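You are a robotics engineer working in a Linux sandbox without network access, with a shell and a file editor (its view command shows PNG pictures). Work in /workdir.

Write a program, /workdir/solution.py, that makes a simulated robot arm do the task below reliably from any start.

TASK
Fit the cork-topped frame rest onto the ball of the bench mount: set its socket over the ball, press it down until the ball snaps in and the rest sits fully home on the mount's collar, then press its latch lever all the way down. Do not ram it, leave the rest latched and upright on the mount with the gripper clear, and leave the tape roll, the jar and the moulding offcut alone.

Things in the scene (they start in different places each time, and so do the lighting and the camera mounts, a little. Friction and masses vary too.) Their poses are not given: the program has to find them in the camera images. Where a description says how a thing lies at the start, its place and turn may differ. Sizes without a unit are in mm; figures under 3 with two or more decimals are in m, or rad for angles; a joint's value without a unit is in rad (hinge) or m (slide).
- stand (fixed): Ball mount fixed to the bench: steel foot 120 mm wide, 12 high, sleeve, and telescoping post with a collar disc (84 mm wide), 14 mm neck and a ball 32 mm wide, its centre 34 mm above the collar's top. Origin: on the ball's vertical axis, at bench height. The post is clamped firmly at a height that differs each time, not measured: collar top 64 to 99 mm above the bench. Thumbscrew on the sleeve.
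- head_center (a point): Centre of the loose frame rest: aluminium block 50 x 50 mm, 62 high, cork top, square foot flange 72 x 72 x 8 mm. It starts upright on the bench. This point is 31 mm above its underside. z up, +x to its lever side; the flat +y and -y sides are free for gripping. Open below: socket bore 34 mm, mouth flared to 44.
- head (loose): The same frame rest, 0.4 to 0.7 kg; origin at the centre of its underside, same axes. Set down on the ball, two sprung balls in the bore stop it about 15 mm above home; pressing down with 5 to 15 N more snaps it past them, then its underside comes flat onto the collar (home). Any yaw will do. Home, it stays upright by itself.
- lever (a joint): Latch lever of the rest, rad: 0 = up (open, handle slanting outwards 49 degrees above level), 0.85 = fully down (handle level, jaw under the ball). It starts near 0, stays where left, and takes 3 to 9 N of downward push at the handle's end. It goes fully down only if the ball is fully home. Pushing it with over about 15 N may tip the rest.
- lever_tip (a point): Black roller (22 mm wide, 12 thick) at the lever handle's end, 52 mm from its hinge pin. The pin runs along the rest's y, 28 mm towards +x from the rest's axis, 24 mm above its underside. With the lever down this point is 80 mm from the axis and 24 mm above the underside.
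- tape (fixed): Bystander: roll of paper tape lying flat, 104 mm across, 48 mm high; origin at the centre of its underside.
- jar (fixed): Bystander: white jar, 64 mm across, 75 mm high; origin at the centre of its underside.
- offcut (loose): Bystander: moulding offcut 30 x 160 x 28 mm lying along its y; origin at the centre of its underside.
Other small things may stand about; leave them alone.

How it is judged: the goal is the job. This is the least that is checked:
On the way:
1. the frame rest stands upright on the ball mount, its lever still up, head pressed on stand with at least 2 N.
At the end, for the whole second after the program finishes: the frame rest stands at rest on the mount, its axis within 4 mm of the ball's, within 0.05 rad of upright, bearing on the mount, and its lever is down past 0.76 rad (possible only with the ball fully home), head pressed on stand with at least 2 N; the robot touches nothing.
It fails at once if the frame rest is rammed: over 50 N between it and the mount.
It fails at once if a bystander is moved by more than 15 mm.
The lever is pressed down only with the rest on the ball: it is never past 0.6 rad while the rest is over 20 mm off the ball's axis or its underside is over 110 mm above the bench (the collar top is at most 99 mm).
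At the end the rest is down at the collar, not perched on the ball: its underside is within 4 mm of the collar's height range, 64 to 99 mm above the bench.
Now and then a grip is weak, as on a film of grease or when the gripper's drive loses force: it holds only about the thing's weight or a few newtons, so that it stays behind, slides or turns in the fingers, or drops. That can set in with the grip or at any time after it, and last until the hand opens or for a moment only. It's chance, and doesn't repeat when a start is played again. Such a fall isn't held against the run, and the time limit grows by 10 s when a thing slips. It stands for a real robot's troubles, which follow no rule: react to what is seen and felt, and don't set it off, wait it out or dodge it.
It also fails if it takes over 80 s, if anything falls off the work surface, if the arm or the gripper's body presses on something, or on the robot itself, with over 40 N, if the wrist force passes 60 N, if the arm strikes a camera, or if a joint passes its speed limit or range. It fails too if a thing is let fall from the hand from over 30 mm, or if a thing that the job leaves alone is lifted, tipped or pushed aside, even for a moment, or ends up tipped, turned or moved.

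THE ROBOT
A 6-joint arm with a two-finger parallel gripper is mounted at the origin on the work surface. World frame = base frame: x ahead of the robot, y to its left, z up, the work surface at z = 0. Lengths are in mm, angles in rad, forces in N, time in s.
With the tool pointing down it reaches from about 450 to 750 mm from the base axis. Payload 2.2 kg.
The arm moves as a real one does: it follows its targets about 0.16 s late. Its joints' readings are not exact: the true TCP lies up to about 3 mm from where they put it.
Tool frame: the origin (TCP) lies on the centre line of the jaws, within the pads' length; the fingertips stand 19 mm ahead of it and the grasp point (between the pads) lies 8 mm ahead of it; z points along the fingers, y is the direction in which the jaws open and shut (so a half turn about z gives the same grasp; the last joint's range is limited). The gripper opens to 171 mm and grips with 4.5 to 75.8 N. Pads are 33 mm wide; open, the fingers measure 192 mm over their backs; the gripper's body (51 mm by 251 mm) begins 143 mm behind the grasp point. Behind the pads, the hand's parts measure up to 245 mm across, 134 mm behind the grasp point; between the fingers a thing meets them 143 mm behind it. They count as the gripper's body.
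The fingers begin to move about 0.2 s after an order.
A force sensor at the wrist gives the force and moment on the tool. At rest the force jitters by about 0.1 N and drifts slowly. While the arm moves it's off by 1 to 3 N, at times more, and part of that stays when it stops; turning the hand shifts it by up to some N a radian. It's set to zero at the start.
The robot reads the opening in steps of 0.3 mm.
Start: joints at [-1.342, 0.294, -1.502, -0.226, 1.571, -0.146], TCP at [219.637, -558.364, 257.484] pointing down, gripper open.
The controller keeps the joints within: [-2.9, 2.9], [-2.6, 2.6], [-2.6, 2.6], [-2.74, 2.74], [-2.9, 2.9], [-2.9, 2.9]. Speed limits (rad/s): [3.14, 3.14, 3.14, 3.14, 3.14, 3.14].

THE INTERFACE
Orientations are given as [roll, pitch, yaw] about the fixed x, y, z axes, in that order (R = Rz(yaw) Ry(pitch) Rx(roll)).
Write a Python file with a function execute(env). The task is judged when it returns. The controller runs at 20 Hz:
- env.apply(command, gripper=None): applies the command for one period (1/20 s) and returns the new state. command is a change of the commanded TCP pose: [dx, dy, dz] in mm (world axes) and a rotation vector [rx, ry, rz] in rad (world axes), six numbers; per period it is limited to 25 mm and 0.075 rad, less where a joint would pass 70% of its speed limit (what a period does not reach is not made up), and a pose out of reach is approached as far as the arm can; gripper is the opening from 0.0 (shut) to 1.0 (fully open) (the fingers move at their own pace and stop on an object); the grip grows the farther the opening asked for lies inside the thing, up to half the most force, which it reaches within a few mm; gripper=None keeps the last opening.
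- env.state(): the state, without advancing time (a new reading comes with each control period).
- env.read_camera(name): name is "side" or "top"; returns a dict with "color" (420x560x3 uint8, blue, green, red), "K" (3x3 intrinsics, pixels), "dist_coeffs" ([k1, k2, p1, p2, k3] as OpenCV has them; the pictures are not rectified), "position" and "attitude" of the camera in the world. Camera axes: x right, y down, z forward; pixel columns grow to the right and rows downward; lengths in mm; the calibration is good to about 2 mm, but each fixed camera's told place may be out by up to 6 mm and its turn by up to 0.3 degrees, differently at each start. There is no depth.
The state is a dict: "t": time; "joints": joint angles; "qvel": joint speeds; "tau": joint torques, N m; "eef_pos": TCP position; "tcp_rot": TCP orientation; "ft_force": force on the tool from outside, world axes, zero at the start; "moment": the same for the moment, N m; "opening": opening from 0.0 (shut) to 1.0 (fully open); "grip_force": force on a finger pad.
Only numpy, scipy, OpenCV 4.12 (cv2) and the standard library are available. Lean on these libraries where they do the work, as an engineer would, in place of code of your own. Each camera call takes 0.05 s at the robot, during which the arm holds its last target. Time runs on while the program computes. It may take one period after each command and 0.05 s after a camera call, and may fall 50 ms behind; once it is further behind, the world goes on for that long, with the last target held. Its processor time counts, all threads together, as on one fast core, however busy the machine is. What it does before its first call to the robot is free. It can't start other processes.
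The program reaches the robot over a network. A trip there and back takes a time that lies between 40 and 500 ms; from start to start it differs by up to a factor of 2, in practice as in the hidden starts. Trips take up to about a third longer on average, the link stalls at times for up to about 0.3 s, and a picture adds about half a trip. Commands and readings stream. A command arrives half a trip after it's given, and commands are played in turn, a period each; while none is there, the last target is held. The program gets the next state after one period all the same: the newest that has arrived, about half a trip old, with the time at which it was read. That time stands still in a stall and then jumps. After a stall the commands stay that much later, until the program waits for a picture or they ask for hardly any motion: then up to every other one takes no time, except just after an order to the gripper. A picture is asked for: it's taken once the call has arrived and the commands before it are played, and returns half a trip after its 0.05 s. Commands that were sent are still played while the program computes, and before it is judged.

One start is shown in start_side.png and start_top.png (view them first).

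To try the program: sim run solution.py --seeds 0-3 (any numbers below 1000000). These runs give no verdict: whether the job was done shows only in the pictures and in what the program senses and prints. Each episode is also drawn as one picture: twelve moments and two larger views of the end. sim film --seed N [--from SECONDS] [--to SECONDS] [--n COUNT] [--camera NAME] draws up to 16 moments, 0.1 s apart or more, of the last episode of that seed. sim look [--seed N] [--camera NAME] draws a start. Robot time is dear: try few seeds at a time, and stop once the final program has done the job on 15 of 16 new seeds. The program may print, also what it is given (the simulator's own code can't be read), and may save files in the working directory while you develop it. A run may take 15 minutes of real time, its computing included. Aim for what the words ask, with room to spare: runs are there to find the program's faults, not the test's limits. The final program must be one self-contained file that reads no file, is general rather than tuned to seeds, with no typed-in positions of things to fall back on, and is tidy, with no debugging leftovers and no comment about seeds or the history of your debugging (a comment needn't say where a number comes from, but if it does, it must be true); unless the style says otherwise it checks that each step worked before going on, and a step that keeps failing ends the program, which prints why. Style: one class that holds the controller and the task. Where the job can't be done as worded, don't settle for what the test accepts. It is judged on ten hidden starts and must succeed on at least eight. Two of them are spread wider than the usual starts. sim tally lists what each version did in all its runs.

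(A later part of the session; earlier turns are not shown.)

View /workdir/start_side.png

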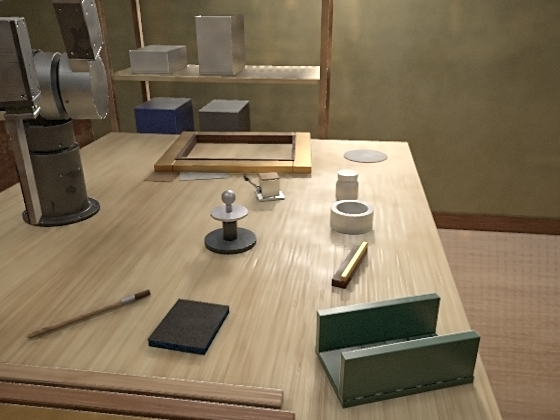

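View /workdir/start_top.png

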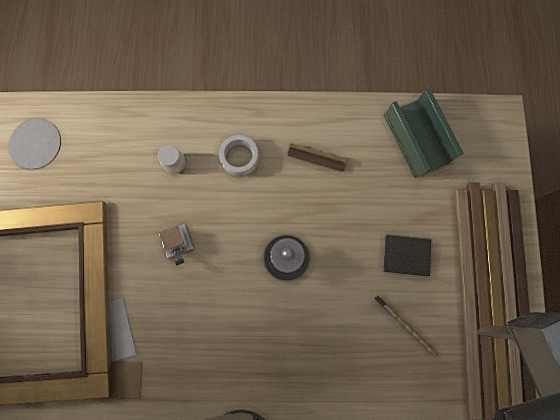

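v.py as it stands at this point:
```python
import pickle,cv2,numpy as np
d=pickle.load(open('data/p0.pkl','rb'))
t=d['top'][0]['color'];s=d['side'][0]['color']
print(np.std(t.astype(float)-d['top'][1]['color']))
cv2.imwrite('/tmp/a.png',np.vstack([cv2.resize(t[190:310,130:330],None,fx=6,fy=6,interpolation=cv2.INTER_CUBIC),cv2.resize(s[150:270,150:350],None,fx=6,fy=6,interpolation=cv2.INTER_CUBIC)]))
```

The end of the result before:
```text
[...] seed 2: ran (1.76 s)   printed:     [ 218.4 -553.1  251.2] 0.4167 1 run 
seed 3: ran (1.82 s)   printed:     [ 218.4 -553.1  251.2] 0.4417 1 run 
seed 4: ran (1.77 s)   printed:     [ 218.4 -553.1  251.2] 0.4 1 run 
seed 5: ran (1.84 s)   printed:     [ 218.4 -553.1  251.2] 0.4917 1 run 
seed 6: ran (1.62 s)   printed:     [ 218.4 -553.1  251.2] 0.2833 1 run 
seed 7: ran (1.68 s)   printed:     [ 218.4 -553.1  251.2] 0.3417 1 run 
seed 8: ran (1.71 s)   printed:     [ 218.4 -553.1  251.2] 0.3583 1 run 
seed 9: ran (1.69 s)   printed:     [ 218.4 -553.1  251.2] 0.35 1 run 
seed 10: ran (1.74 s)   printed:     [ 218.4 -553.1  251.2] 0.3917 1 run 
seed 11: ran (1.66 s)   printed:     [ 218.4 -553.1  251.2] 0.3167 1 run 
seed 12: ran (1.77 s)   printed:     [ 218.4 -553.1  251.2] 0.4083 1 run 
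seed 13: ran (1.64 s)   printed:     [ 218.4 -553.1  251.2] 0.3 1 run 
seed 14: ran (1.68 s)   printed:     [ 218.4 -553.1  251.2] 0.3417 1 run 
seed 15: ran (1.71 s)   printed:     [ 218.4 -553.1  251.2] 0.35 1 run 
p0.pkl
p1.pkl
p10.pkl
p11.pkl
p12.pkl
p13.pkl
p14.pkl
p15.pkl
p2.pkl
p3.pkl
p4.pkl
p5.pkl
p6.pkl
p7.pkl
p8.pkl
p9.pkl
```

```bash
cd /workdir; cat > v.py <<'E'
import pickle,cv2,numpy as np
from scipy.spatial.transform import Rotation as Ro
def proj(c,P):
    R=Ro.from_euler('xyz',c['attitude']).as_matrix()
    q=(P-c['position'])@R; u=q[...,:2]/q[...,2:]
    u=u*(1+c['dist_coeffs'][0]*(u**2).sum(-1,keepdims=True))
    return u*[c['K'][0,0],c['K'][1,1]]+c['K'][:2,2]
out=[];o2=[]
for s in range(16):
    c=pickle.load(open(f'data/p{s}.pkl','rb'))['top'][0]
    X,Y=np.meshgrid(np.arange(850,400,-2.),np.arange(450,-450,-2.),indexing='ij')
    uv=proj(c,np.stack([X,Y,X*0+62],-1)).astype('f4')
    r=cv2.remap(c['color'],uv,None,cv2.INTER_CUBIC); out.append(r)
    l=np.log(cv2.GaussianBlur(r.astype('f4'),(0,0),1)+4)
    f=np.stack([l.mean(-1),l[...,2]-l[...,1],l[...,2]-l[...,0]],-1)
    f-=np.median(f.reshape(-1,3),0)
    o2.append(np.clip(128+f*[100,600,300],0,255).astype('u1'))
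for n,o in (('a',out),('b',o2)):cv2.imwrite(f'/tmp/{n}.png',np.vstack([np.hstack(o[i*4:i*4+4]) for i in range(4)]))
E
python3 v.py
```

View /tmp/a.png

View /tmp/b.png

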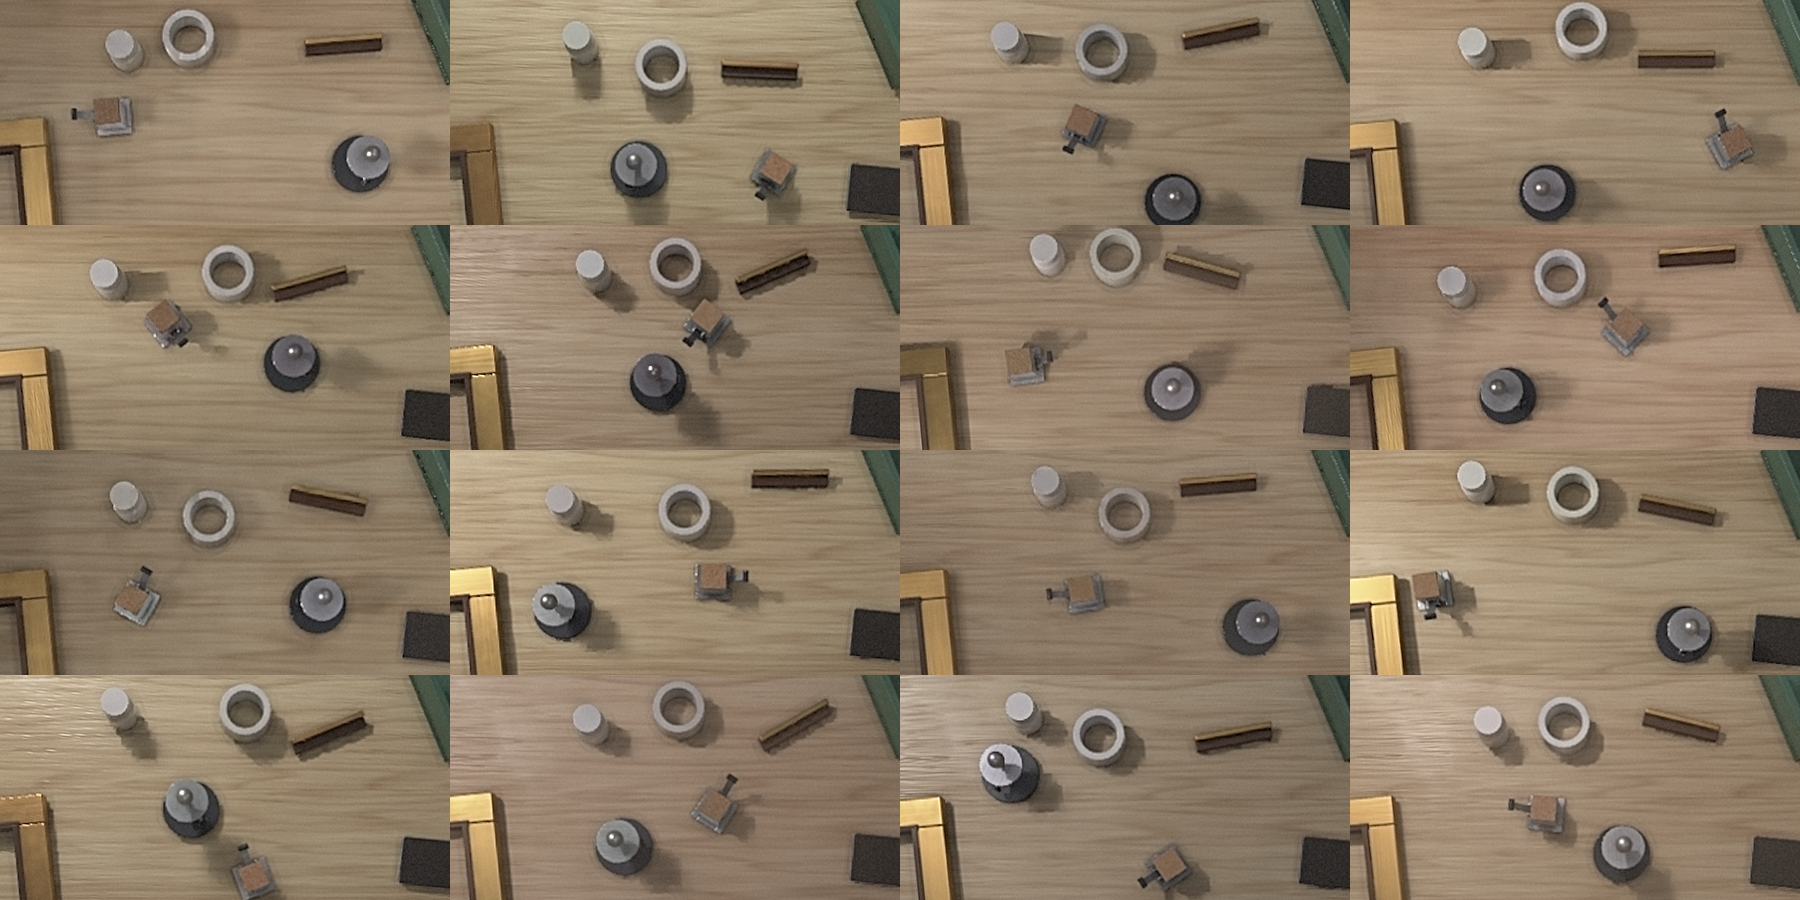

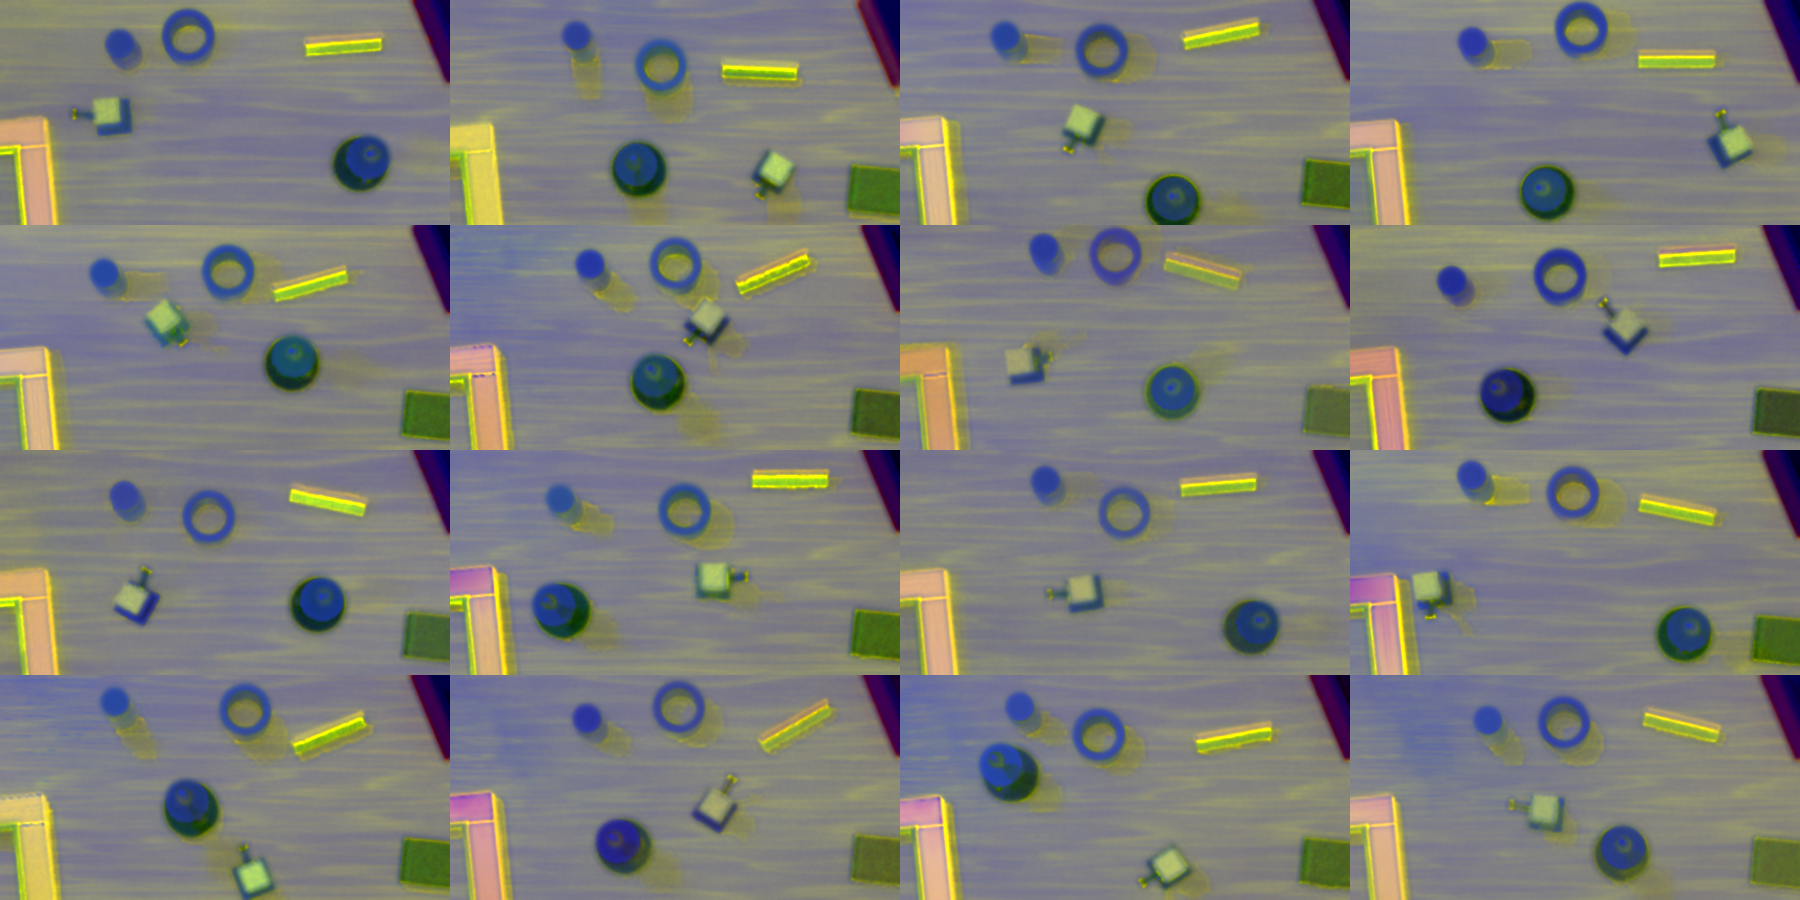

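```bash
cd /workdir; python3 -c "
import cv2,numpy as np
def cr(n,x,y,h=45): return cv2.resize(cv2.imread(f'looks/{n}.png')[y-h:y+h,x-h:x+h],(540,540),interpolation=cv2.INTER_CUBIC)
cv2.imwrite('/tmp/a.png',np.vstack([np.hstack([cr('side_1',230,258),cr('side_3',255,285),cr('side_9',268,232)]),np.hstack([cr('side_0',225,255),cr('top_3',372,215),cr('top_0',352,235)])]))"
```

View /tmp/a.png

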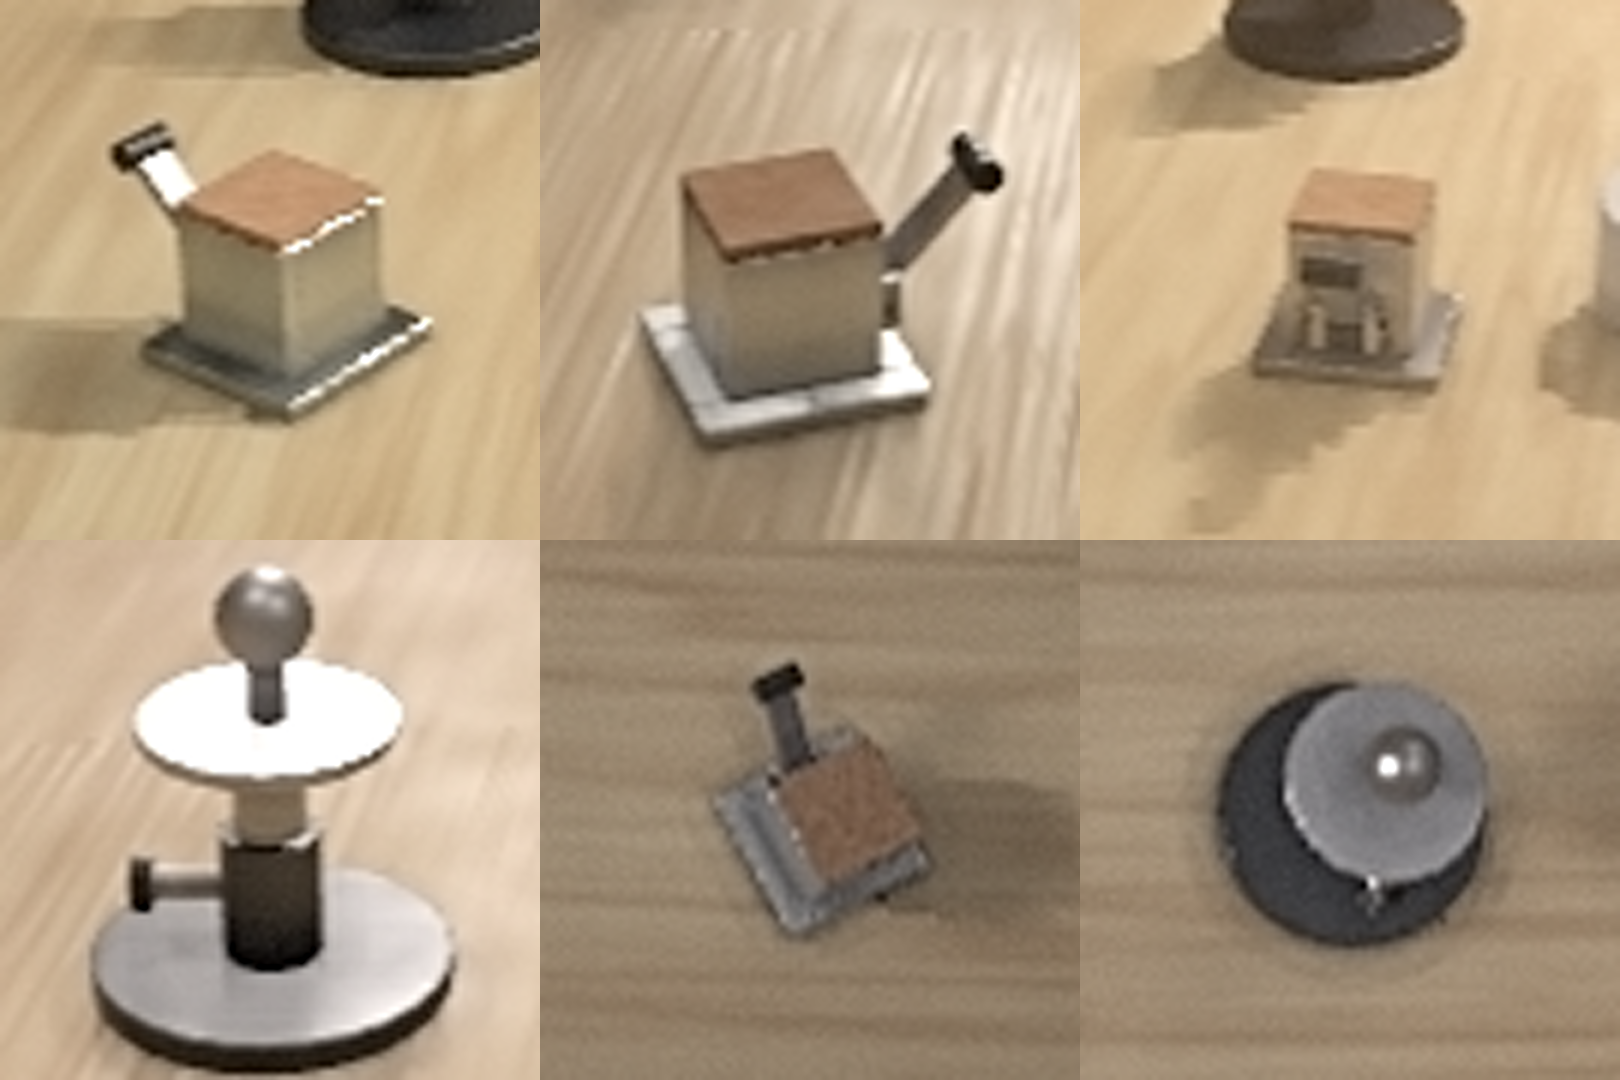

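```bash
cd /workdir; cat > vis.py <<'E'
import cv2
import numpy as np
from scipy.optimize import minimize
from scipy.spatial.transform import Rotation

FOOT_R, FOOT_H = 60.0, 12.0
COLLAR_R, COLLAR_LOW, COLLAR_HIGH = 42.0, 64.0, 99.0
BALL_R, BALL_RISE = 16.0, 34.0
BLOCK_W, BLOCK_H, FLANGE_W, FLANGE_H = 50.0, 62.0, 72.0, 8.0
PIN_X, PIN_Z, LEVER_LEN, LEVER_DOWN, ROLLER_R = 28.0, 24.0, 52.0, 0.85, 6.0
MAP_X, MAP_Y, MAP_STEP = (280.0, 860.0), (-520.0, 520.0), 2.5
ZOOM = 3

class V:
    @staticmethod
    def project(cam, points):
        local = (points - cam["position"]) @ cam["R"]
        uv = local[..., :2] / local[..., 2:]
        k1, k2, _, _, k3 = cam["dist_coeffs"]
        r2 = (uv ** 2).sum(-1, keepdims=True)
        return uv * (1 + r2 * (k1 + r2 * (k2 + r2 * k3))) * np.diag(cam["K"])[:2] + cam["K"][:2, 2]

    @staticmethod
    def prepare(cam):
        cam = dict(cam)
        cam["R"] = Rotation.from_euler("xyz", cam["attitude"]).as_matrix()
        image = cam["color"]
        small = cv2.resize(image, None, fx=0.25, fy=0.25, interpolation=cv2.INTER_AREA)
        wood = cv2.resize(cv2.GaussianBlur(cv2.medianBlur(small, 27).astype(np.float32), (0, 0), 2), image.shape[1::-1])
        b, g, r = cv2.split(image / (wood + 1))
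        light = (b + g + r) / 3
        cam["tone"] = cv2.merge([np.minimum(light, 1.6) - 1, 5 * (r - g) / (light + 0.3), 3 * (r - b) / (light + 0.3)])
        return cam

    @staticmethod
    def disc(x, y, radius, *heights):
        a = np.linspace(0, 2 * np.pi, 32, endpoint=False)
        return np.vstack([np.c_[x + radius * np.cos(a), y + radius * np.sin(a), np.full(32, z)] for z in heights])

    @staticmethod
    def box(xs, ys, zs):
        return np.array([(x, y, z) for x in xs for y in ys for z in zs], float)

    def stand_parts(self, cam, x, y, collar):
        centre = np.array([x, y, collar + BALL_RISE])
        sight = centre - cam["position"]
        across = np.linalg.svd(sight[None])[2][1:]
        ball = centre + self.disc(0, 0, BALL_R, 0)[:, :2] @ across
        return [self.disc(x, y, FOOT_R, 0, FOOT_H), self.disc(x, y, FOOT_R, FOOT_H),
                self.disc(x, y, 14, FOOT_H, collar), self.disc(x, y, 17, FOOT_H, 52),
                self.disc(x, y, COLLAR_R, collar - 5, collar), self.disc(x, y, COLLAR_R, collar),
                self.disc(x, y, 7, collar, collar + BALL_RISE), ball]

    @staticmethod
    def roller_at(angle):
        slope = LEVER_DOWN - angle
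        return PIN_X + LEVER_LEN * np.cos(slope), PIN_Z + LEVER_LEN * np.sin(slope)

    def rest_parts(self, x, y, yaw, z=0.0, lever=0.0):
        f, b = (-FLANGE_W / 2, FLANGE_W / 2), (-BLOCK_W / 2, BLOCK_W / 2)
        rx, rz = self.roller_at(lever)
        ring = self.disc(rx, rz, ROLLER_R, -11, 11)[::4, [0, 2, 1]]
        handle = np.vstack([self.box([PIN_X], (-7, 7), (PIN_Z - 2, PIN_Z + 2)), self.box([rx], (-7, 7), (rz - 2, rz + 2))])
        parts = [self.box(f, f, (0, FLANGE_H)), handle, self.box(b, b, (FLANGE_H, BLOCK_H)), self.box(b, b, [BLOCK_H]), ring]
        c, s = np.cos(yaw), np.sin(yaw)
        turn = np.array([[c, s, 0], [-s, c, 0], [0, 0, 1]])
        return [p @ turn + (x, y, z) for p in parts]

    def patch(self, cam, parts, margin=6):
        uv = self.project(cam, np.vstack(parts))
        low = np.floor(uv.min(0)) - margin
        size = (np.ceil(uv.max(0)) + margin - low).astype(int) * ZOOM
        warp = np.array([[1 / ZOOM, 0, low[0]], [0, 1 / ZOOM, low[1]]])
        tone = cv2.warpAffine(cam["tone"], warp, tuple(size), flags=cv2.INTER_LINEAR | cv2.WARP_INVERSE_MAP, borderMode=cv2.BORDER_REPLICATE)
        return low, tone.shape[:2], np.ascontiguousarray(tone.reshape(-1, 3).T, float)

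    def match(self, cam, patch, parts):
        low, shape, tone = patch
        labels = np.zeros(shape, np.uint8)
        uv = np.round(((self.project(cam, np.vstack(parts)) - low) * ZOOM) * 16).astype(np.int32)
        for i, outline in enumerate(np.split(uv, np.cumsum([len(p) for p in parts])[:-1])):
            cv2.fillConvexPoly(labels, cv2.convexHull(outline), i + 1, cv2.LINE_8, 4)
        labels = labels.ravel().astype(np.intp)
        count = np.bincount(labels, minlength=len(parts) + 1) + 1e-6
        means = np.array([np.bincount(labels, t, len(count)) for t in tone]).T / count[:, None]
        spread = count @ (means - count @ means / count.sum()) ** 2
        return spread.sum() / ZOOM ** 2, means

    def refine(self, cam, model, start, steps, rounds=1):
        best = np.array(start, float)
        for k in range(rounds):
            patch = self.patch(cam, model(best))
            simplex = np.vstack([np.zeros(len(best)), np.eye(len(best))]) * 0.5 ** k
            origin = best
            fit = minimize(lambda d: -self.match(cam, patch, model(origin + d * steps))[0], simplex[0], method="Nelder-Mead",
                           options=dict(initial_simplex=simplex, xatol=0.06, fatol=np.inf, maxfev=120))
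            best = origin + fit.x * steps
        score, means = self.match(cam, patch, model(best))
        return best, score / (patch[2].var(1).sum() * patch[2].shape[1] / ZOOM ** 2), means

    def bench_map(self, cam, z):
        x, y = np.meshgrid(np.arange(*MAP_X, MAP_STEP), np.arange(*MAP_Y, MAP_STEP), indexing="ij")
        uv = self.project(cam, np.dstack([x, y, np.full_like(x, z)])).astype(np.float32)
        return cv2.remap(cam["tone"], uv, None, cv2.INTER_LINEAR)

    @staticmethod
    def ring_mean(image, inner, outer):
        n = int(outer / MAP_STEP) + 1
        r = np.hypot(*np.mgrid[-n:n + 1, -n:n + 1]) * MAP_STEP
        kernel = ((r >= inner) & (r <= outer)).astype(np.float32)
        return cv2.filter2D(image, -1, kernel / kernel.sum())

    @staticmethod
    def peaks(score, count):
        rows, cols = np.nonzero(score == cv2.dilate(score, np.ones((21, 21), np.uint8)))
        order = np.argsort(-score[rows, cols])[:count]
        return np.c_[MAP_X[0] + rows[order] * MAP_STEP, MAP_Y[0] + cols[order] * MAP_STEP]

    def find_rest(self, top):
        tone = self.bench_map(top, BLOCK_H)
        warm = np.clip(tone[..., 1] + tone[..., 2], -1, 1)
        grey = np.clip(-tone[..., 2] - 0.15, 0, 0.4)
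        cork = np.clip(self.ring_mean(warm, 0, 22) + 0.2, 0, None)
        score = cork * self.ring_mean(grey, 28, 48)
        found = []
        for x, y in self.peaks(score, 3):
            patch = self.patch(top, [self.disc(x, y, 70, 0, BLOCK_H)], 0)
            yaws = np.arange(0, 2 * np.pi, np.pi / 12)
            yaw = max(yaws, key=lambda a: self.match(top, patch, self.rest_parts(x, y, a))[0])
            model = lambda p: self.rest_parts(*p)
            pose, _, _ = self.refine(top, model, (x, y, yaw), np.array([3, 3, 0.12]))
            turns = [pose + (0, 0, k * np.pi / 2) for k in range(4)]
            pose = min(turns, key=lambda p: self.match(top, patch, model(p))[1][5, 0])
            found.append(self.refine(top, model, pose, np.array([2, 2, 0.06])))
        return found

    def find_stand(self, top):
        tone = self.bench_map(top, 40)
        grey = np.clip(-tone[..., 2], 0, 0.5) + np.clip(-tone[..., 0], 0, 0.5)
        score = self.ring_mean(grey, 0, 55) - self.ring_mean(grey, 68, 85)
        found = []
        for x, y in self.peaks(score, 3):
            found.append(self.refine(top, lambda p: self.stand_parts(top, *p), (x, y, 82), np.array([4, 4, 10]), 2))
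        return found

    def side_stand(self, side, x, y):
        model = lambda p: self.stand_parts(side, *p)
        patch = self.patch(side, model((x, y, COLLAR_HIGH)), 8)
        grid = [(x + dx, y + dy, h) for dx in (-8, 0, 8) for dy in (-16, 0, 16) for h in np.arange(COLLAR_LOW, COLLAR_HIGH + 1, 7)]
        start = max(grid, key=lambda p: self.match(side, patch, model(p))[0])
        return self.refine(side, model, start, np.array([3, 8, 4]), 2)
E
cat > tv.py <<'E'
import pickle,time,sys
from vis import *
np.set_printoptions(precision=2,suppress=True,linewidth=200)
v=V();out=[]
def draw(cam,parts):
    uv=v.project(cam,np.vstack(parts));c=((uv.min(0)+uv.max(0))/2).astype(int)-44
    im=cv2.warpAffine(cam['color'],np.array([[1/3.,0,c[0]],[0,1/3.,c[1]]]),(264,264),flags=cv2.INTER_CUBIC|cv2.WARP_INVERSE_MAP)
    for p in parts: cv2.polylines(im,[cv2.convexHull(np.round((v.project(cam,p)-c)*3*16).astype('i4'))],True,(0,255,0),1,8,4)
    return im
for s in range(16):
    d=pickle.load(open(f'data/p{s}.pkl','rb'));t=time.process_time()
    top=v.prepare(d['top'][0]);side=v.prepare(d['side'][0])
    R=v.find_rest(top);S=v.find_stand(top)
    st=S[0][0];ss=v.side_stand(side,*st[:2])
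    print(s,'t',round(time.process_time()-t,2),'side-top',ss[0]-st,ss[0][2].round(1),round(ss[1],2))
    for p,q,m in R:print('   R',p,round(q,2),'fl',m[1],'cork',m[4],'roll',m[5])
    for p,q,m in S:print('   S',p,round(q,2),'foot',m[2],'col',m[6],m[0])
    out.append(np.hstack([draw(top,v.rest_parts(*R[0][0])),draw(top,v.stand_parts(top,*st)),draw(side,v.stand_parts(side,*ss[0]))]))
cv2.imwrite('/tmp/a.png',np.vstack([np.hstack(out[i*2:i*2+2]) for i in range(8)]))
E
OMP_NUM_THREADS=1 python3 tv.py
```

View /tmp/a.png

```text
0 t 0.76 side-top [-4.67 -0.06  4.12] 96.3 0.79
   R [630.   237.87   1.67] 0.74 fl [-0.07 -0.26 -0.51] cork [-0.23  0.31  0.22] roll [-0.46 -0.03 -0.09]
   R [275.81 295.56   4.71] 0.33 fl [ 0.05 -0.15 -0.34] cork [ 0.09 -0.35 -0.68] roll [-0.05  0.07  0.03]
   R [786.48  78.26  10.48] 0.2 fl [ 0.24 -0.36 -0.58] cork [-0.24 -0.12 -0.17] roll [-0.23 -0.15 -0.24]
   S [ 531.3  -279.73   92.22] 0.85 foot [-0.57 -0.26 -0.49] col [-0.08 -0.4  -0.71] [-0.04 -0.05 -0.04]
   S [797.65  81.72  65.5 ] 0.45 foot [ 0.1  -0.27 -0.44] col [-0.05 -0.19 -0.3 ] [-0.07  0.02  0.04]
   S [ 781.87 -497.89  101.83] 0.33 foot [-0.36 -1.06 -0.73] col [-0.43 -1.24 -0.8 ] [-0.14 -0.54 -0.35]
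1 t 0.69 side-top [ 13.18 -26.37  -5.44] 90.1 0.54
   R [278.08 357.66   0.16] 0.26 fl [ 0.04 -0.09 -0.3 ] cork [-0.26  0.42  0.56] roll [-0.28  0.47  0.66]
   R [ 513.25 -202.38    2.61] 0.63 fl [-0.34 -0.19 -0.38] cork [-0.19  0.39  0.22] roll [-0.59 -0.04 -0.05]
   R [714.29  28.22   3.34] 0.24 fl [-0.34 -0.08 -0.21] cork [-0.44 -0.   -0.01] roll [-0.49 -0.    0.01]
   S [ 470.61 -414.81   95.58] 0.64 foot [-0.55 -0.1  -0.31] col [-0.59 -0.12 -0.37] [-0.03 -0.08 -0.09]
   S [519.15  77.93  71.91] 0.82 foot [-0.58 -0.25 -0.49] col [-0.14 -0.38 -0.76] [-0.06 -0.04 -0.03]
   S [746.19  34.34 -11.05] 0.46 foot [ 0.12 -0.18 -0.39] col [-0.36 -0.08 -0.19] [-0.07 -0.02 -0.03]
2 t 0.64 side-top [-1.69 -2.55  2.17] 88.2 0.75
   R [268.86 307.43   4.03] 0.38 fl [ 0.06 -0.22 -0.44] cork [-0.13 -0.3  -0.54] roll [-0.08  0.01 -0.05]
   R [610.09  88.73   2.75] 0.71 fl [-0.42 -0.21 -0.42] cork [-0.25  0.35  0.25] roll [-0.6   0.08  0.07]
   R [757.53  49.92  10.62] 0.27 fl [ 0.06 -0.3  -0.53] cork [-0.42 -0.11 -0.14] roll [-0.42 -0.05 -0.09]
   S [450.8  -97.02  86.02] 0.8 foot [-0.64 -0.18 -0.42] col [-0.25 -0.38 -0.73] [-0.06 -0.03 -0.05]
   S [ 484.94 -425.55   92.02] 0.61 foot [-0.54 -0.11 -0.3 ] col [-0.61 -0.14 -0.33] [-0.05 -0.06 -0.08]
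   S [770.12  53.12   6.54] 0.5 foot [ 0.02 -0.25 -0.43] col [-0.28 -0.16 -0.26] [-0.06 -0.01 -0.01]
3 t 0.7 side-top [  6.65  -5.83 -12.76] 66.7 0.4
   R [ 568.31 -320.45    0.5 ] 0.7 fl [-0.16 -0.28 -0.52] cork [-0.24  0.32  0.2 ] roll [-0.57  0.08  0.06]
   R [318.44 349.68   1.69] 0.24 fl [ 0.06 -0.19 -0.31] cork [-0.06  0.26  0.59] roll [-0.1   0.02 -0.01]
   R [800.71  -5.5    5.26] 0.26 fl [ 0.27 -0.39 -0.66] cork [-0.35 -0.09 -0.16] roll [-0.16  0.05  0.05]
   S [468.99  60.63  79.46] 0.82 foot [-0.61 -0.19 -0.4 ] col [-0.13 -0.34 -0.71] [-0.07 -0.02 -0.01]
   S [811.93  -6.74   4.4 ] 0.53 foot [ 0.21 -0.33 -0.55] col [-0.13 -0.21 -0.36] [-0.06  0.04  0.05]
   S [ 780.79 -503.23  102.52] 0.37 foot [-0.28 -1.12 -0.76] col [-0.37 -1.26 -0.82] [-0.18 -0.54 -0.34]
4 t 0.66 side-top [ 2.24 -0.64  2.04] 83.1 0.74
   R [253.3  293.34   1.66] 0.47 fl [ 0.03 -0.13 -0.31] cork [ 0.07 -0.33 -0.71] roll [-0.07  0.3   0.62]
   R [666.57 123.1    3.8 ] 0.64 fl [-0.25 -0.1  -0.38] cork [-0.29  0.33  0.18] roll [-0.59  0.03 -0.02]
   R [763.95  -2.23  10.22] 0.25 fl [ 0.2  -0.33 -0.64] cork [-0.35 -0.1  -0.17] roll [-0.35 -0.08 -0.15]
   S [ 583.99 -135.64   81.01] 0.82 foot [-0.6  -0.23 -0.44] col [-0.22 -0.27 -0.74] [-0.01 -0.05 -0.05]
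   S [ 472.59 -424.95   93.22] 0.62 foot [-0.53 -0.09 -0.3 ] col [-0.59 -0.13 -0.35] [-0.06 -0.04 -0.05]
   S [775.01   1.34   9.68] 0.53 foot [ 0.16 -0.28 -0.54] col [-0.17 -0.19 -0.36] [-0.07  0.    0.02]
5 t 0.61 side-top [-0.7   6.33 -1.44] 102.9 0.32
   R [253.94 297.07   7.36] 0.41 fl [ 0.12 -0.15 -0.26] cork [ 0.17 -0.35 -0.63] roll [-0.28  0.2   0.62]
   R [667.49 -63.45   2.5 ] 0.46 fl [-0.34 -0.3  -0.45] cork [-0.11  0.19  0.15] roll [-0.59  0.08  0.07]
   R [781.21   0.45  10.45] 0.27 fl [ 0.17 -0.32 -0.58] cork [-0.43 -0.03 -0.12] roll [-0.47  0.   -0.06]
   S [542.18  37.4  104.35] 0.77 foot [-0.65 -0.18 -0.4 ] col [-0.29 -0.3  -0.69] [-0.05 -0.04 -0.05]
   S [ 474.93 -423.88   93.  ] 0.63 foot [-0.55 -0.15 -0.31] col [-0.59 -0.18 -0.34] [-0.08 -0.02 -0.04]
   S [793.36   3.08   8.05] 0.45 foot [ 0.12 -0.24 -0.44] col [-0.26 -0.1  -0.24] [-0.09  0.02  0.02]
6 t 0.74 side-top [  4.04 -16.7    3.61] 99.3 0.6
   R [253.2  312.14   5.88] 0.27 fl [ 0.14 -0.33 -0.48] cork [-0.14 -0.16 -0.1 ] roll [ 0.31 -0.45 -0.62]
   R [579.15 212.99   4.85] 0.67 fl [-0.18 -0.29 -0.49] cork [-0.19  0.16  0.18] roll [-0.5  -0.   -0.06]
   R [845.67 -36.71   3.61] 0.16 fl [ 0.1  -0.22 -0.29] cork [-0.13  0.02  0.02] roll [-0.09 -0.02 -0.02]
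   S [ 482.69 -428.03   95.67] 0.66 foot [-0.43 -0.12 -0.26] col [-0.46 -0.15 -0.27] [-0.01 -0.05 -0.07]
   S [522.43 -94.7   65.38] 0.84 foot [-0.51 -0.11 -0.31] col [-0.04 -0.35 -0.7 ] [-0.1  -0.01 -0.01]
   S [ 772.64 -499.14  108.99] 0.44 foot [-0.28 -1.01 -0.67] col [-0.36 -1.01 -0.63] [-0.11 -0.39 -0.25]
7 t 0.85 side-top [  1.36 -20.26  11.4 ] 101.5 0.63
   R [249.32 289.15   4.73] 0.33 fl [ 0.06 -0.19 -0.37] cork [ 0.09 -0.44 -0.75] roll [-0.01  0.04  0.  ]
   R [ 652.95 -102.02    0.83] 0.7 fl [-0.22 -0.39 -0.58] cork [-0.22  0.13  0.11] roll [-0.55  0.06  0.06]
   R [ 860.76 -345.61    6.34] 0.15 fl [-0.    0.17  0.2 ] cork [0.41 0.33 0.24] roll [-0.13  0.26  0.33]
   S [ 478.09 -427.5    90.09] 0.66 foot [-0.53 -0.19 -0.33] col [-0.59 -0.23 -0.39] [-0.07 -0.03 -0.06]
   S [516.75 144.03  80.27] 0.82 foot [-0.63 -0.26 -0.45] col [-0.19 -0.5  -0.69] [-0.05 -0.04 -0.04]
   S [766.63  36.18   2.38] 0.59 foot [ 0.14 -0.38 -0.57] col [-0.09 -0.26 -0.39] [-0.07  0.02  0.03]
8 t 0.72 side-top [  3.69 -23.81   7.88] 102.0 0.64
   R [554.42 187.64   5.78] 0.73 fl [ 0.04 -0.39 -0.58] cork [-0.12  0.25  0.2 ] roll [-0.53  0.04 -0.01]
   R [280.62 345.45   1.8 ] 0.19 fl [ 0.12 -0.12 -0.33] cork [0.08 0.28 0.49] roll [-0.08  0.04 -0.08]
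   R [721.2   34.64  10.45] 0.26 fl [ 0.2  -0.28 -0.48] cork [-0.25 -0.04 -0.04] roll [-0.29  0.03  0.02]
   S [ 479.07 -427.25   94.08] 0.66 foot [-0.5  -0.12 -0.31] col [-0.56 -0.14 -0.35] [-0.07 -0.04 -0.06]
   S [ 548.61 -190.4    81.09] 0.87 foot [-0.59 -0.25 -0.47] col [ 0.01 -0.44 -0.83] [-0.07  0.    0.  ]
   S [739.13  38.19  -8.13] 0.48 foot [ 0.14 -0.23 -0.39] col [-0.15 -0.11 -0.18] [-0.05 -0.01 -0.01]
9 t 0.74 side-top [ -2.89 -24.98   6.16] 102.7 0.57
   R [273.17 296.25   9.13] 0.39 fl [ 0.09 -0.14 -0.28] cork [ 0.09 -0.36 -0.72] roll [-0.59  0.36  0.42]
   R [598.05 -79.26   4.73] 0.58 fl [-0.39 -0.06 -0.27] cork [-0.22  0.36  0.24] roll [-0.5   0.05  0.01]
   R [736.1  -17.19  10.43] 0.27 fl [ 0.09 -0.25 -0.55] cork [-0.43 -0.04 -0.09] roll [-0.43  0.   -0.06]
   S [ 483.   -423.29   96.52] 0.61 foot [-0.55 -0.11 -0.3 ] col [-0.6  -0.14 -0.35] [-0.05 -0.08 -0.09]
   S [537.69 239.    81.42] 0.76 foot [-0.62 -0.22 -0.52] col [ 0.   -0.4  -0.76] [-0.05 -0.05 -0.07]
   S [752.47 -13.84  -4.51] 0.47 foot [ 0.08 -0.21 -0.43] col [-0.29 -0.11 -0.24] [-0.09 -0.01 -0.  ]
10 t 0.72 side-top [-2.38 11.63  7.56] 98.3 0.81
   R [285.16 330.39   5.67] 0.24 fl [ 0.04 -0.25 -0.5 ] cork [-0.04  0.15  0.28] roll [ 0.13 -0.29 -0.55]
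   R [573.42  88.73   1.73] 0.7 fl [-0.21 -0.24 -0.45] cork [-0.16  0.21  0.21] roll [-0.44  0.01 -0.05]
   R [729.26   4.64  10.39] 0.28 fl [ 0.1  -0.24 -0.41] cork [-0.3  -0.01 -0.04] roll [-0.31 -0.   -0.02]
   S [ 501.92 -259.34   90.78] 0.85 foot [-0.49 -0.26 -0.44] col [-0.16 -0.42 -0.75] [-0.03 -0.06 -0.06]
   S [ 785.03 -505.52   81.63] 0.35 foot [-0.39 -1.18 -0.79] col [-0.43 -1.32 -0.82] [-0.19 -0.62 -0.39]
   S [747.04   9.   -11.53] 0.47 foot [ 0.08 -0.2  -0.33] col [-0.19 -0.09 -0.17] [-0.08 -0.02 -0.02]
11 t 0.73 side-top [4.95 3.49 6.16] 87.9 0.77
   R [246.75 290.76   7.2 ] 0.36 fl [ 0.1  -0.15 -0.27] cork [ 0.11 -0.38 -0.68] roll [-0.12  0.28  0.55]
   R [577.24 295.66   1.83] 0.29 fl [-0.36 -0.19 -0.35] cork [-0.31  0.3   0.22] roll [-0.56  0.52  0.95]
   R [772.11   8.11  10.29] 0.25 fl [ 0.19 -0.32 -0.5 ] cork [-0.41 -0.08 -0.08] roll [-0.41 -0.08 -0.13]
   S [ 488.5  -223.61   81.72] 0.82 foot [-0.59 -0.17 -0.42] col [-0.1  -0.38 -0.71] [-0.07 -0.01 -0.  ]
   S [ 470.93 -423.92  105.6 ] 0.59 foot [-0.55 -0.09 -0.26] col [-0.57 -0.13 -0.34] [-0.11 -0.03 -0.03]
   S [788.83  12.58  -4.23] 0.46 foot [ 0.18 -0.25 -0.4 ] col [-0.24 -0.16 -0.21] [-0.1   0.02  0.03]
12 t 0.76 side-top [  0.71 -22.93   7.89] 103.7 0.58
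   R [448.28 -56.81   0.37] 0.57 fl [-0.2  -0.2  -0.45] cork [-0.11  0.38  0.16] roll [-0.51 -0.03 -0.08]
   R [258.04 303.16   7.37] 0.4 fl [ 0.12 -0.19 -0.33] cork [ 0.13 -0.34 -0.62] roll [-0.28  0.37  0.62]
   R [774.88 -40.56   3.22] 0.2 fl [-0.3  -0.11 -0.2 ] cork [-0.42 -0.04 -0.05] roll [-0.46 -0.    0.01]
   S [ 474.95 -420.97   95.85] 0.63 foot [-0.54 -0.11 -0.32] col [-0.58 -0.14 -0.38] [-0.03 -0.08 -0.1 ]
   S [591.72  73.58  96.09] 0.81 foot [-0.6  -0.22 -0.46] col [-0.1  -0.4  -0.69] [-0.07 -0.02 -0.01]
   S [808.32 -37.54 -10.68] 0.48 foot [ 0.14 -0.22 -0.4 ] col [-0.33 -0.13 -0.23] [-0.07 -0.02 -0.01]
13 t 0.68 side-top [-7.72  5.08 -2.12] 98.9 0.35
   R [269.77 299.01   9.17] 0.43 fl [ 0.05 -0.13 -0.26] cork [ 0.12 -0.42 -0.71] roll [-0.5   0.24  0.36]
   R [590.61 -80.11   5.71] 0.61 fl [-0.19 -0.33 -0.45] cork [-0.17  0.13  0.14] roll [-0.52  0.1   0.12]
   R [792.93  -4.79   4.05] 0.23 fl [ 0.08 -0.3  -0.46] cork [-0.34 -0.06 -0.1 ] roll [-0.37 -0.06 -0.12]
   S [513.09 109.52 101.06] 0.83 foot [-0.51 -0.21 -0.37] col [-0.   -0.51 -0.65] [-0.09 -0.01 -0.02]
   S [ 482.41 -424.12   99.93] 0.64 foot [-0.49 -0.13 -0.23] col [-0.53 -0.14 -0.25] [-0.04 -0.05 -0.08]
   S [810.73  -2.52  -7.1 ] 0.49 foot [ 0.1  -0.26 -0.38] col [-0.21 -0.13 -0.21] [-0.07 -0.01 -0.01]
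14 t 0.78 side-top [  3.31 -21.3  -10.76] 91.8 0.56
   R [278.52 350.58   3.29] 0.2 fl [ 0.14 -0.22 -0.34] cork [-0.12  0.22  0.53] roll [-0.05  0.24  0.55]
   R [469.96 -88.03   2.14] 0.55 fl [-0.33 -0.15 -0.34] cork [-0.13  0.28  0.2 ] roll [-0.57  0.02 -0.03]
   R [723.86  54.99   4.95] 0.22 fl [-0.2  -0.12 -0.24] cork [-0.37 -0.02 -0.05] roll [-0.4   0.02  0.02]
   S [ 476.63 -422.41  102.6 ] 0.64 foot [-0.52 -0.13 -0.31] col [-0.55 -0.15 -0.33] [-0.02 -0.08 -0.11]
   S [665.99 243.48  84.09] 0.75 foot [-0.54 -0.24 -0.48] col [ 0.2  -0.32 -0.66] [-0.13  0.   -0.02]
   S [754.46  61.76 -10.98] 0.45 foot [ 0.2  -0.24 -0.41] col [-0.25 -0.12 -0.23] [-0.1  -0.02 -0.02]
15 t 0.85 side-top [  5.36 -24.15   1.43] 102.2 0.58
   R [284.29 348.9    3.19] 0.22 fl [ 0.16 -0.27 -0.43] cork [-0.11  0.16  0.37] roll [-0.04  0.2   0.45]
   R [584.61  64.16   1.46] 0.57 fl [-0.25 -0.16 -0.34] cork [-0.15  0.25  0.16] roll [-0.47  0.07  0.05]
   R [278.82 228.84   4.76] 0.16 fl [-0.07  0.08  0.08] cork [-0.04  0.06  0.05] roll [-0.05  0.06  0.07]
   S [ 477.05 -422.68  100.8 ] 0.64 foot [-0.45 -0.12 -0.24] col [-0.48 -0.14 -0.26] [-0.02 -0.06 -0.08]
   S [500.28 -93.8  100.36] 0.83 foot [-0.49 -0.17 -0.31] col [ 0.03 -0.41 -0.69] [-0.07 -0.01 -0.02]
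   S [781.74  28.66  -9.25] 0.48 foot [ 0.18 -0.26 -0.41] col [-0.19 -0.15 -0.24] [-0.06 -0.03 -0.04]
```

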